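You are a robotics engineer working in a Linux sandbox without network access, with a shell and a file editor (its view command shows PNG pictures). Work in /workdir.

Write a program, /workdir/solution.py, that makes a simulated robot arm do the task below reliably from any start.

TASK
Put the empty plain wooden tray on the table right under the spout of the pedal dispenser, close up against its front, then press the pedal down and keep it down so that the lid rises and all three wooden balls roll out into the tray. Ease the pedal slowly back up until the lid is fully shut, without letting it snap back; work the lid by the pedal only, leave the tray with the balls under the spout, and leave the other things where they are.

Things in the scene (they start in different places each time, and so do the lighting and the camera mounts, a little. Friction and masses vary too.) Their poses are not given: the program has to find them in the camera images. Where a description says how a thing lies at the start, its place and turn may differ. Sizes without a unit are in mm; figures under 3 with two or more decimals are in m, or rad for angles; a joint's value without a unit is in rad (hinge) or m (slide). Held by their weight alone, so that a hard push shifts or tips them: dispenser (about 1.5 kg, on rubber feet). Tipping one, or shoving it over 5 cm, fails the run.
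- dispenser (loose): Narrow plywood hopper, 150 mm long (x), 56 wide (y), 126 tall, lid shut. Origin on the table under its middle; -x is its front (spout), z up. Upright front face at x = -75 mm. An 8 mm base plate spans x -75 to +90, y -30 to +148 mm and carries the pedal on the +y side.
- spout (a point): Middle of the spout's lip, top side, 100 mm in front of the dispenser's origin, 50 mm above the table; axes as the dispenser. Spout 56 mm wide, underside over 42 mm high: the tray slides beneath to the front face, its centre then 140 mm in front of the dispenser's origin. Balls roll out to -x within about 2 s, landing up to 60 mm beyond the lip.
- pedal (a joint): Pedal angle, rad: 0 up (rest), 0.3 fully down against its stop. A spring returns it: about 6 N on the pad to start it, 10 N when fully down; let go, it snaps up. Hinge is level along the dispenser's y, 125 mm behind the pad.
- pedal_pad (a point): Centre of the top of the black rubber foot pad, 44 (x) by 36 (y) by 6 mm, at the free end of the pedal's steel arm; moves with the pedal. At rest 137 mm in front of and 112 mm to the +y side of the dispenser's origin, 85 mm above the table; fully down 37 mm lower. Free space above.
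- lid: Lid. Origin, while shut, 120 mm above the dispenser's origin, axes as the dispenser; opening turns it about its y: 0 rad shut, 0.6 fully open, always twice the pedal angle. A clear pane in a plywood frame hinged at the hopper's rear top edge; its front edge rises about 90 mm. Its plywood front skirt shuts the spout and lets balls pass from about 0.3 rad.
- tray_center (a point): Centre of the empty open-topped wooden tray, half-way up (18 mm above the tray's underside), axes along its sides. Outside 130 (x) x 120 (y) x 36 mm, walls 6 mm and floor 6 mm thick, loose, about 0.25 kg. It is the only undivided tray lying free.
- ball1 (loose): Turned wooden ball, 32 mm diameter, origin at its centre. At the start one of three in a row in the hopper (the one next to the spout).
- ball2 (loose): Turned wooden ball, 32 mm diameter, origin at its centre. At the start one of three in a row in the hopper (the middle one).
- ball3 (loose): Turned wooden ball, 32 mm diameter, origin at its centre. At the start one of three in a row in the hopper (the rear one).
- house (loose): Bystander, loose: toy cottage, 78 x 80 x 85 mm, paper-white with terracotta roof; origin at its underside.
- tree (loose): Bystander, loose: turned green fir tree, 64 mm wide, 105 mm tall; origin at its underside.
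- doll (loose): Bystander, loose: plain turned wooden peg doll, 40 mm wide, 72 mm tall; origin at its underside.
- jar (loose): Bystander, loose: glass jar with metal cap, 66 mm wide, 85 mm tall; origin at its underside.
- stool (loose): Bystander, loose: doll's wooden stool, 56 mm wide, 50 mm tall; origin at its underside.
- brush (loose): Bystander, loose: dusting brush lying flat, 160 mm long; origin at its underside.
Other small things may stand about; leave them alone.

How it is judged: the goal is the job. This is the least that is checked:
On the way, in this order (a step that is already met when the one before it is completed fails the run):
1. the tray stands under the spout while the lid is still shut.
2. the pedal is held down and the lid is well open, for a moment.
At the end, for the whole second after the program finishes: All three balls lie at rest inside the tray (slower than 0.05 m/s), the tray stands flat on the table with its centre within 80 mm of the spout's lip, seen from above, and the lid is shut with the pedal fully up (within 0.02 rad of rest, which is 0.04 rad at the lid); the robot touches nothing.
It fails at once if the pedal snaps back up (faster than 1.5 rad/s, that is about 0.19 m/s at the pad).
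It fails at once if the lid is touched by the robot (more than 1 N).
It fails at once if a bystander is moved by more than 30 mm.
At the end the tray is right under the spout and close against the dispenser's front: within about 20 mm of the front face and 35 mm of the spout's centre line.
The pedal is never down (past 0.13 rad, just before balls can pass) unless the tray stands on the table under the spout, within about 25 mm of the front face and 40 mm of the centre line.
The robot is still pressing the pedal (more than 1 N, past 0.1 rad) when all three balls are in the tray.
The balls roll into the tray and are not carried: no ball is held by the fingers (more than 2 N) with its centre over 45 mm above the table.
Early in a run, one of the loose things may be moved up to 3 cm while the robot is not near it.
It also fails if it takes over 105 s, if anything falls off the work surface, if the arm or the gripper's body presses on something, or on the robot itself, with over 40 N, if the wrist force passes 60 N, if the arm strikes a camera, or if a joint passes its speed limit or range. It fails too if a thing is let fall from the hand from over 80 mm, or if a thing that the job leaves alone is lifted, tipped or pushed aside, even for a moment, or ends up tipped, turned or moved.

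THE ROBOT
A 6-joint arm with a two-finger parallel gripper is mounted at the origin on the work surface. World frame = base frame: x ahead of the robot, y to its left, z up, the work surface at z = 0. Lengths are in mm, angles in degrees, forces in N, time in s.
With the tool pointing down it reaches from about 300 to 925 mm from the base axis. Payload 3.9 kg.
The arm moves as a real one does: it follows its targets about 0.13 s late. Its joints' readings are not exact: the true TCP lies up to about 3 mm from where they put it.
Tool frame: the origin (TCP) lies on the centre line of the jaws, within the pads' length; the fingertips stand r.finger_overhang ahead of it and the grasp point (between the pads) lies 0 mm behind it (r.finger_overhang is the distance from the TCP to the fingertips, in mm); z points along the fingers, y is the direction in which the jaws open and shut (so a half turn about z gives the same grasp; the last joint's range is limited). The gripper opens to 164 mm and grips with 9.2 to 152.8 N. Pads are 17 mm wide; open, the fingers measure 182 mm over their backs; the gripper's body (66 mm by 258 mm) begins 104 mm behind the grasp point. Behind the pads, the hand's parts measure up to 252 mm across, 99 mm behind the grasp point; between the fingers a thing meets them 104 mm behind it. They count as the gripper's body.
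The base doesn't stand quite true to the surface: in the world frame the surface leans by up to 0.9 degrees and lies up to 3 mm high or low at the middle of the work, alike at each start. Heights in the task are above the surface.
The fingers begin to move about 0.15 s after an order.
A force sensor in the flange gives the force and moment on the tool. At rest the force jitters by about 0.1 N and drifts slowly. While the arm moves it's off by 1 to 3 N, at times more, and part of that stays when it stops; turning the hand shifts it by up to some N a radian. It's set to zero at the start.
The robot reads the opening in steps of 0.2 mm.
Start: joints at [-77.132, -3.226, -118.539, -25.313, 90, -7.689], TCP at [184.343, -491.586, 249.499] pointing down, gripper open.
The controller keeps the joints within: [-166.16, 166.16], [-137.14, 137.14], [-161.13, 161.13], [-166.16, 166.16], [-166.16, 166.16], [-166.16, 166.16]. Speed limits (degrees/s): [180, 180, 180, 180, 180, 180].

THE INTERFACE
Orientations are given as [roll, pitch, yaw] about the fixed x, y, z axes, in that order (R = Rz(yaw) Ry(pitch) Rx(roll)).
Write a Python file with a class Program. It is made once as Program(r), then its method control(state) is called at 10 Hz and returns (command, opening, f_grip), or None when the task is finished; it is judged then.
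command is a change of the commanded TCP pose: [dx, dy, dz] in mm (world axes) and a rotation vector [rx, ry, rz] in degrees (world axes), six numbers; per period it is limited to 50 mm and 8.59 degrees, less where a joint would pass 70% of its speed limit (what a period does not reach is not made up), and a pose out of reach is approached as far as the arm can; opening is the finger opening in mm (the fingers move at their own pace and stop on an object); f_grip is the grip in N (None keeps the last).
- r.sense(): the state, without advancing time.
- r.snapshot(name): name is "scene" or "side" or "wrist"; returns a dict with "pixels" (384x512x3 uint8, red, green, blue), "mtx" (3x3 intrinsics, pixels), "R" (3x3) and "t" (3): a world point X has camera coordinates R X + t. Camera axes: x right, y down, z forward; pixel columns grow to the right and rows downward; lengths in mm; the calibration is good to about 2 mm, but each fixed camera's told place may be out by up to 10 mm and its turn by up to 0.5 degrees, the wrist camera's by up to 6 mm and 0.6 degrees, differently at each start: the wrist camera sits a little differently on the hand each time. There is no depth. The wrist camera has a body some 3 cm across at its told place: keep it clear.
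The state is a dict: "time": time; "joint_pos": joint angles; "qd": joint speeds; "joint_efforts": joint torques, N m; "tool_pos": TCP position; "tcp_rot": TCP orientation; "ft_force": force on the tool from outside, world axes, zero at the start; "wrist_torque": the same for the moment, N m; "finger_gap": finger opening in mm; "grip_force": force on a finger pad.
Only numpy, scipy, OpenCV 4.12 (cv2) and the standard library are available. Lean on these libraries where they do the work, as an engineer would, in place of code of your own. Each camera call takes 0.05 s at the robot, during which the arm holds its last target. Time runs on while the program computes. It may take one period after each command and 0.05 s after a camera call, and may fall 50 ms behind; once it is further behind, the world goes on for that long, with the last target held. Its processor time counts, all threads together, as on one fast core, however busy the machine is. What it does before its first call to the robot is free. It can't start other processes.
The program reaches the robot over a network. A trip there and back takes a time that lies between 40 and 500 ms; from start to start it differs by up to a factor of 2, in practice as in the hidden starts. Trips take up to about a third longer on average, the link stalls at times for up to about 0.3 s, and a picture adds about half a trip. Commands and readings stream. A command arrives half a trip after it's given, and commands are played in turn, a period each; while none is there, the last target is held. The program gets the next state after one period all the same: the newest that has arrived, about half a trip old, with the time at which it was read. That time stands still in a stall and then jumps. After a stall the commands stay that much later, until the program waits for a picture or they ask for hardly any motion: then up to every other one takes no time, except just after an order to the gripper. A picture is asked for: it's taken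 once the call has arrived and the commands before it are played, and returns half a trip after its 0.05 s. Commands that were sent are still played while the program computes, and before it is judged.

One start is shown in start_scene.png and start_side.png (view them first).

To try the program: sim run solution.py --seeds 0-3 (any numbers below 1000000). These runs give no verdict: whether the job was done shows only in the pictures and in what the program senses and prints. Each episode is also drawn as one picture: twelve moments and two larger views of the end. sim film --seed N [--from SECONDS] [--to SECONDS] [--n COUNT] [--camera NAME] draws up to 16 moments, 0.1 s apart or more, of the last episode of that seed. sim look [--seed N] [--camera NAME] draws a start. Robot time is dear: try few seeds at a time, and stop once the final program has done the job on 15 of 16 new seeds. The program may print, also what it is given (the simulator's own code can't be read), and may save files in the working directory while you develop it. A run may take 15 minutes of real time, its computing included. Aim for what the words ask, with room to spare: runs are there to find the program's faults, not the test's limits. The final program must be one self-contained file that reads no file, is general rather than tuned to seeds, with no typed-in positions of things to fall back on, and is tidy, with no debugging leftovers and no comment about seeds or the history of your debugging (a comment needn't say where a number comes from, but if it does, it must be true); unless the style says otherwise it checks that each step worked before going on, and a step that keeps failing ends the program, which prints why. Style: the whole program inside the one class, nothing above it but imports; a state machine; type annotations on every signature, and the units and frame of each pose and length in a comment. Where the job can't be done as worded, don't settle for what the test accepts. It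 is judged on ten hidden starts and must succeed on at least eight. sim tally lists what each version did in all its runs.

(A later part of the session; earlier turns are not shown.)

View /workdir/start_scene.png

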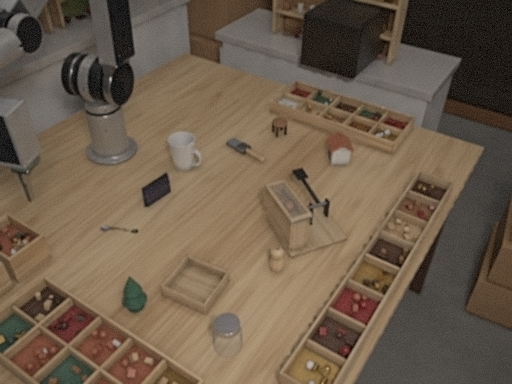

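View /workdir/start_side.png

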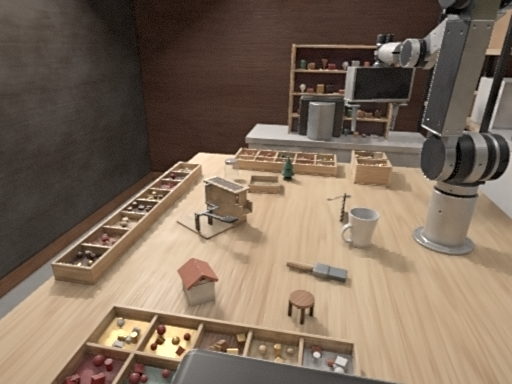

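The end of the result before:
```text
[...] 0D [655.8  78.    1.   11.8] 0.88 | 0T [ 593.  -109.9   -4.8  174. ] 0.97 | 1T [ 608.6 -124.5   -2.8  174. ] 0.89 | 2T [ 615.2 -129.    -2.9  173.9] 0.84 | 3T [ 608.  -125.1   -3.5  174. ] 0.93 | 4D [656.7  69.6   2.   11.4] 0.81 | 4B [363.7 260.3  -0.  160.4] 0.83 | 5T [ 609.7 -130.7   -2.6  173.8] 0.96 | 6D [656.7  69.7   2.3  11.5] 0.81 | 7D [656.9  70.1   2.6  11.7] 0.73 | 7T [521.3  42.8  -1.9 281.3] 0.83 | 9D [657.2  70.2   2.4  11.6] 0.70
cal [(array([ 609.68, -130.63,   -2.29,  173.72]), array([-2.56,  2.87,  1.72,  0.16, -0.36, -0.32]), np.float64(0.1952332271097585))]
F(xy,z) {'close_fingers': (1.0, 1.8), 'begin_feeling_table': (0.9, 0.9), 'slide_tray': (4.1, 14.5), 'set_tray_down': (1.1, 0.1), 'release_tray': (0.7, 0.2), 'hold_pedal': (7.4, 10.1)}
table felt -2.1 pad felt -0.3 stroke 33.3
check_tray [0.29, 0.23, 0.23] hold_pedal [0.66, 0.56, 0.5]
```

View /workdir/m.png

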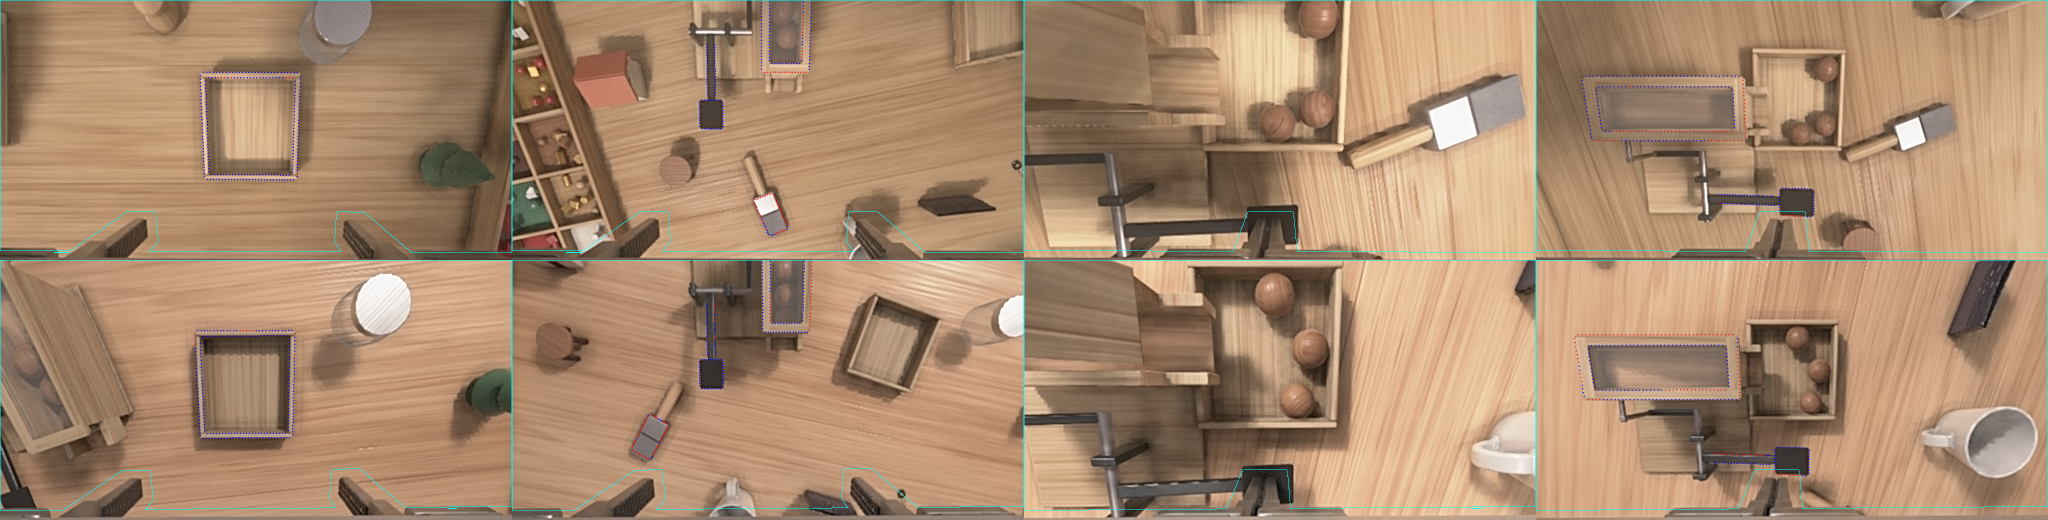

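```bash
cd /workdir; awk 'length>118{print FNR": "length}' solution.py; sim run solution.py --seeds 200-207 | tee f1.txt | grep -v drawn
cat > ends.py <<'E'
import sys,cv2,numpy as np
ims=[]
for l in open(sys.argv[1]):
    if 'drawn' in l:
        im=cv2.imread(l.split()[-1]);a=np.hstack([cv2.resize(im[:225,:300],(400,300)),cv2.resize(im[675:],(800,300),interpolation=cv2.INTER_AREA)])
        a=cv2.resize(a,(1020,255),interpolation=cv2.INTER_AREA);cv2.putText(a,l.split()[1],(5,245),0,.8,(255,255,255),2);ims.append(a)
if len(ims)%2: ims.append(ims[0]*0)
cv2.imwrite('m.png',np.vstack([np.hstack(ims[i:i+2]) for i in range(0,len(ims),2)]))
E
python3 ends.py f1.txt
```

View /workdir/m.png

```text
seed 200: ran (62.5 s, 1.44 s of it while the program computed)
  peaks (forces smoothed over 0.04 s; joint_speed as a share of its limit): {'wrist_N': 14.25, 'joint_speed': 0.47}
  printed:
    Tray: 5.6 mm from the front face, 1.3 mm off the centre line
    Done: the balls are in the tray and the lid is shut
seed 201: ran (59.28 s, 1.77 s of it while the program computed)
  peaks (forces smoothed over 0.04 s; joint_speed as a share of its limit): {'wrist_N': 13.66, 'joint_speed': 0.46}
  printed:
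    Tray: 5.0 mm from the front face, 0.7 mm off the centre line
    Done: the balls are in the tray and the lid is shut
seed 202: ran (59.83 s, 1.53 s of it while the program computed)
  peaks (forces smoothed over 0.04 s; joint_speed as a share of its limit): {'wrist_N': 17.83, 'joint_speed': 0.48}
  printed:
    Tray: 4.8 mm from the front face, 1.6 mm off the centre line
    Done: the balls are in the tray and the lid is shut
seed 203: ran (59.66 s, 1.1 s of it while the program computed)
  peaks (forces smoothed over 0.04 s; joint_speed as a share of its limit): {'wrist_N': 16.42, 'joint_speed': 0.46}
  printed:
    Tray: 5.1 mm from the front face, 0.3 mm off the centre line
    Done: the balls are in the tray and the lid is shut
seed 204: ran (58.13 s, 1.57 s of it while the program computed)
  peaks (forces smoothed over 0.04 s; joint_speed as a share of its limit): {'wrist_N': 12.98, 'joint_speed': 0.45}
  printed:
    Tray: 5.3 mm from the front face, 1.8 mm off the centre line
    Done: the balls are in the tray and the lid is shut
seed 205: ran (60.81 s, 1.34 s of it while the program computed)
  peaks (forces smoothed over 0.04 s; joint_speed as a share of its limit): {'wrist_N': 12.9, 'joint_speed': 0.44}
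  printed:
    Tray: 5.2 mm from the front face, 1.2 mm off the centre line
    Done: the balls are in the tray and the lid is shut
seed 206: ran (61.83 s, 1.24 s of it while the program computed)
  peaks (forces smoothed over 0.04 s; joint_speed as a share of its limit): {'wrist_N': 22.0, 'joint_speed': 0.46}
  printed:
    Tray: 5.2 mm from the front face, 1.2 mm off the centre line
    Done: the balls are in the tray and the lid is shut
seed 207: ran (58.04 s, 1.28 s of it while the program computed)
  peaks (forces smoothed over 0.04 s; joint_speed as a share of its limit): {'wrist_N': 18.0, 'joint_speed': 0.47}
  printed:
    Tray: 4.9 mm from the front face, 1.1 mm off the centre line
    Done: the balls are in the tray and the lid is shut
8 run
```

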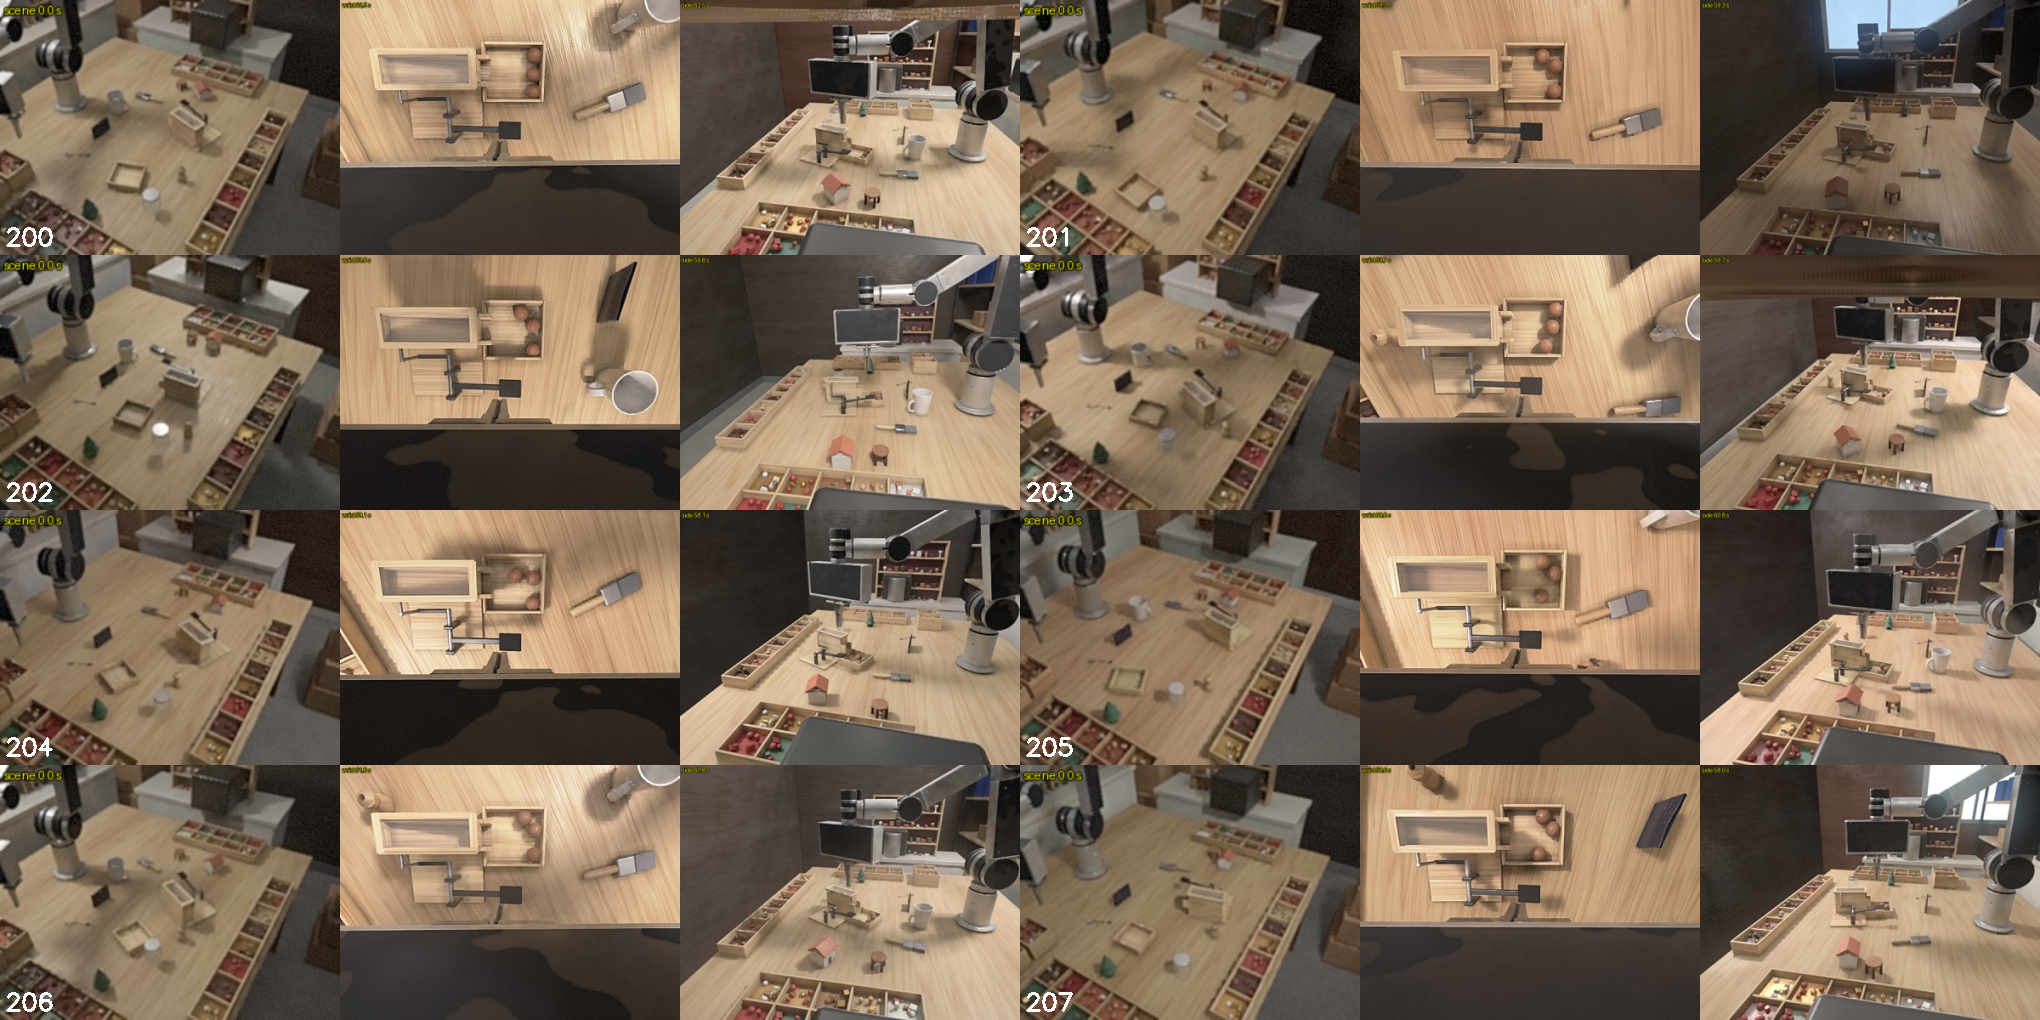

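```bash
cd /workdir; sim run solution.py --seeds 208-215 | tee f2.txt | grep -v drawn; python3 ends.py f2.txt
```

View /workdir/m.png

```text
seed 208: ran (59.85 s, 1.28 s of it while the program computed)
  peaks (forces smoothed over 0.04 s; joint_speed as a share of its limit): {'wrist_N': 22.44, 'joint_speed': 0.47}
  printed:
    Tray: 4.8 mm from the front face, 0.3 mm off the centre line
    Done: the balls are in the tray and the lid is shut
seed 209: ran (59.1 s, 1.43 s of it while the program computed)
  peaks (forces smoothed over 0.04 s; joint_speed as a share of its limit): {'wrist_N': 14.35, 'joint_speed': 0.46}
  printed:
    Tray: 5.1 mm from the front face, 1.5 mm off the centre line
    Done: the balls are in the tray and the lid is shut
seed 210: ran (63.73 s, 1.63 s of it while the program computed)
  peaks (forces smoothed over 0.04 s; joint_speed as a share of its limit): {'wrist_N': 17.82, 'joint_speed': 0.47}
  printed:
    Tray: 5.1 mm from the front face, 1.6 mm off the centre line
    Done: the balls are in the tray and the lid is shut
seed 211: ran (58.78 s, 1.32 s of it while the program computed)
  peaks (forces smoothed over 0.04 s; joint_speed as a share of its limit): {'wrist_N': 13.99, 'joint_speed': 0.47}
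  printed:
    Tray: 5.3 mm from the front face, 1.7 mm off the centre line
    Done: the balls are in the tray and the lid is shut
seed 212: ran (58.94 s, 1.34 s of it while the program computed)
  peaks (forces smoothed over 0.04 s; joint_speed as a share of its limit): {'wrist_N': 15.35, 'joint_speed': 0.47}
  printed:
    Tray: 4.7 mm from the front face, 1.2 mm off the centre line
    Done: the balls are in the tray and the lid is shut
seed 213: ran (57.13 s, 1.25 s of it while the program computed)
  peaks (forces smoothed over 0.04 s; joint_speed as a share of its limit): {'wrist_N': 12.65, 'joint_speed': 0.46}
  printed:
    Tray: 5.6 mm from the front face, 0.9 mm off the centre line
    Done: the balls are in the tray and the lid is shut
seed 214: ran (63.39 s, 1.44 s of it while the program computed)
  peaks (forces smoothed over 0.04 s; joint_speed as a share of its limit): {'wrist_N': 23.67, 'joint_speed': 0.48}
  printed:
    Tray: 5.2 mm from the front face, -0.5 mm off the centre line
    Done: the balls are in the tray and the lid is shut
seed 215: ran (58.25 s, 1.38 s of it while the program computed)
  peaks (forces smoothed over 0.04 s; joint_speed as a share of its limit): {'wrist_N': 13.31, 'joint_speed': 0.47}
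  printed:
    Tray: 3.4 mm from the front face, 1.7 mm off the centre line
    Done: the balls are in the tray and the lid is shut
8 run
```

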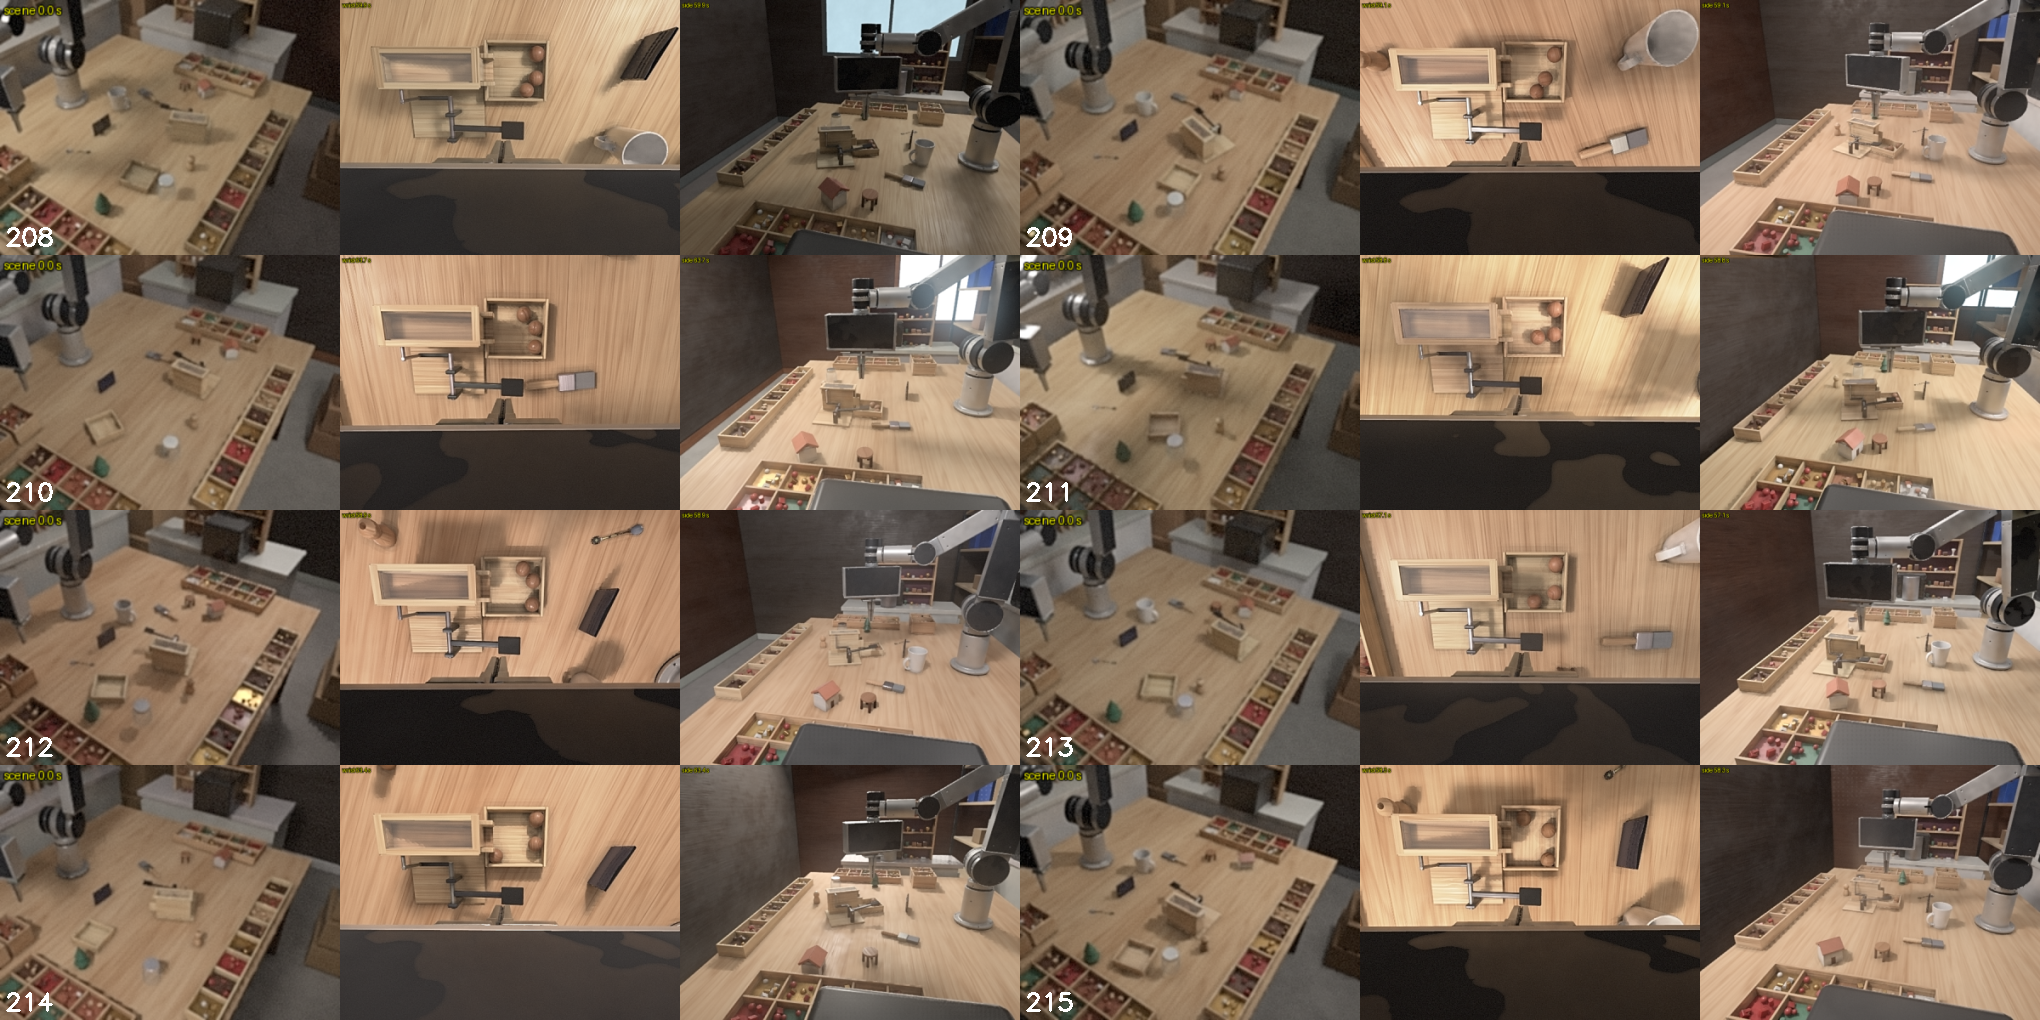

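```bash
cd /workdir; python3 - <<'E'
import cv2,numpy as np,ast
ims=[]
for f in ('f1.txt','f2.txt'):
    for l in open(f):
        if 'drawn' in l:
            im=cv2.cvtColor(cv2.imread(l.split()[-1]),cv2.COLOR_BGR2GRAY);a=im[:225,:300];b=im[450:675,900:1200]
            c=cv2.resize(np.dstack([b,b,a])[50:,40:260],None,fx=2.3,fy=2.3,interpolation=cv2.INTER_CUBIC);cv2.putText(c,l.split()[1],(5,25),0,.8,(0,255,255),2);ims.append(c)
cv2.imwrite('m.png',np.vstack([np.hstack(ims[i:i+4]) for i in range(0,16,4)]))
t=ast.parse(open('solution.py').read());print([type(n).__name__ for n in t.body])
print('unannotated',[n.name for n in ast.walk(t) if isinstance(n,ast.FunctionDef) and (n.returns is None or any(a.annotation is None and a.arg!='self' for a in n.args.args))])
E
grep -n -i "seed\|open(\|print(" solution.py; sim tally
```

View /workdir/m.png

```text
['Expr', 'Import', 'ImportFrom', 'ImportFrom', 'Import', 'Import', 'ImportFrom', 'ImportFrom', 'ImportFrom', 'ClassDef']
unannotated []
155:            print(f"Stopped: {why}")
190:        print(f"Trying again: {why}")
387:        print(f"Tray: {gap:.1f} mm from the front face, {y:.1f} mm off the centre line")
457:        print("Done: the balls are in the tray and the lid is shut")
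version 1, probe.py: 1 runs, on seeds 0; peak wrist force 0 N, highest fall 0 mm, largest shift of a thing to be left alone 0 mm
version 2, probe.py: 1 runs, on seeds 0; peak wrist force 2 N, highest fall 0 mm, largest shift of a thing to be left alone 0 mm
version 3, dev.py: 1 runs, on seeds 0; peak wrist force 15 N, highest fall 33 mm, largest shift of a thing to be left alone 0 mm
version 4, probe2.py: 6 runs, on seeds 7,10,14-15,18,28; peak wrist force 2 N, highest fall 0 mm, largest shift of a thing to be left alone 0 mm
version 5, dev.py: 4 runs, on seeds 8,14,19,25; peak wrist force 28 N, highest fall 24 mm, largest shift of a thing to be left alone 4 mm
version 6, dev.py: 5 runs, on seeds 8,19-20,34,41; peak wrist force 18 N, highest fall 32 mm, largest shift of a thing to be left alone 0 mm
version 7, dev.py: 6 runs, on seeds 100-105; peak wrist force 20 N, highest fall 30 mm, largest shift of a thing to be left alone 0 mm
version 8, dev90.py: 2 runs, on seeds 25,100; peak wrist force 15 N, highest fall 31 mm, largest shift of a thing to be left alone 0 mm
version 9, solution.py as it stands: 16 runs, on seeds 200-215; peak wrist force 24 N, highest fall 33 mm, largest shift of a thing to be left alone 0 mm
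```

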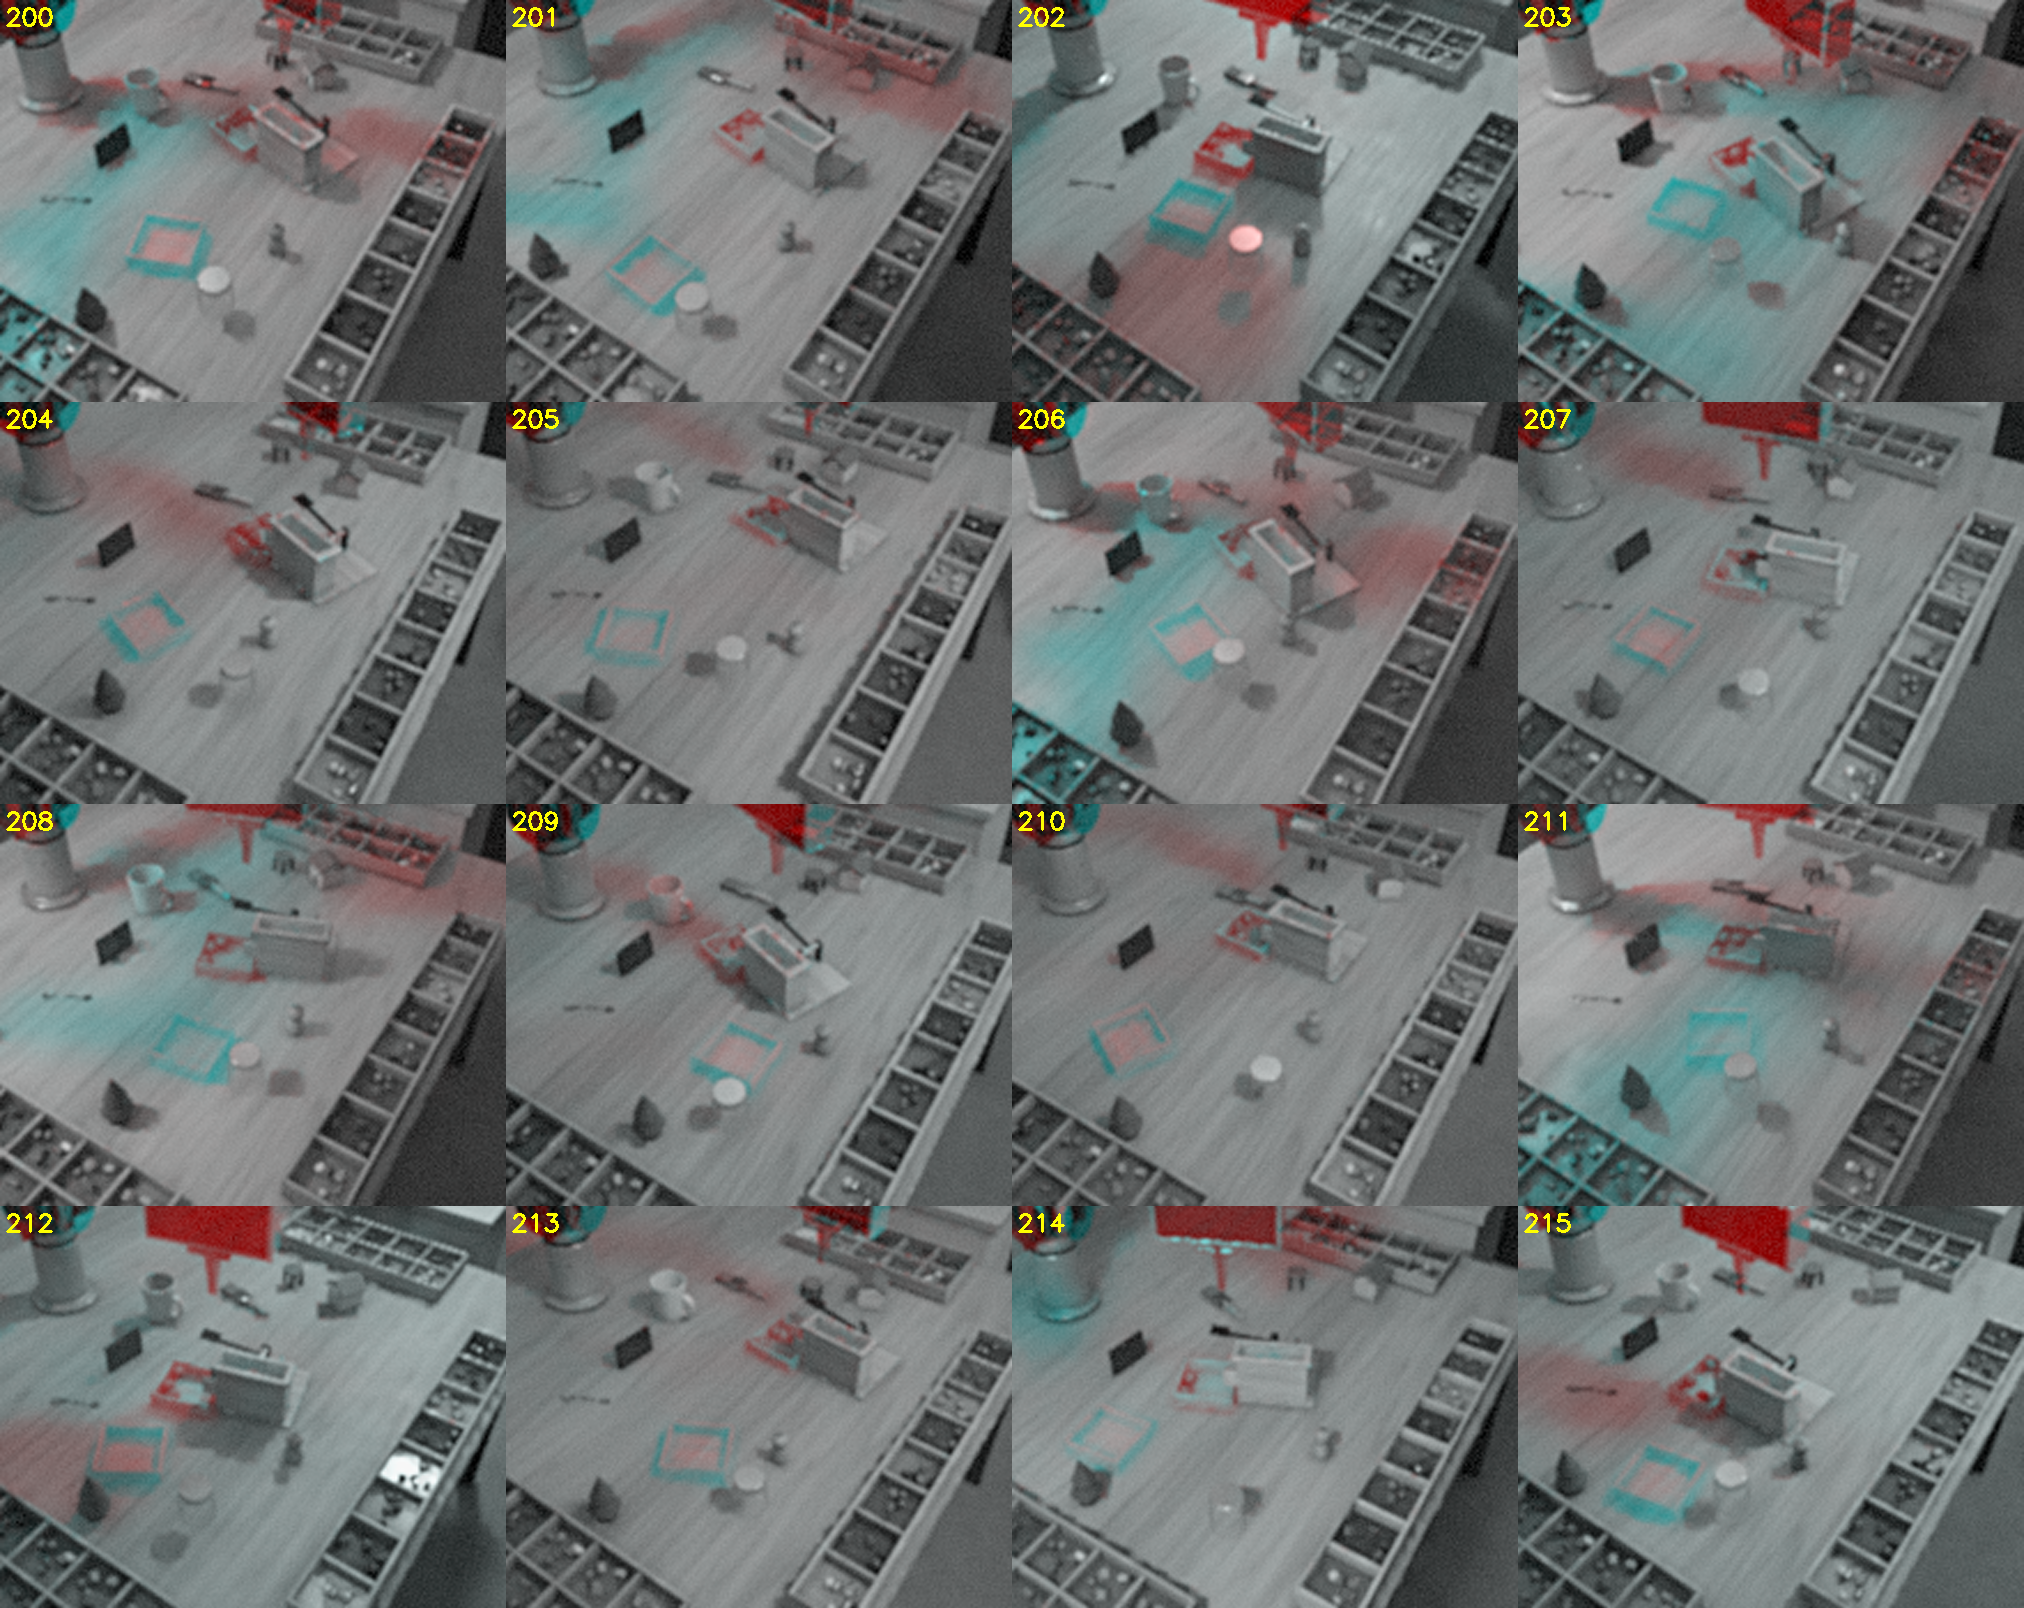

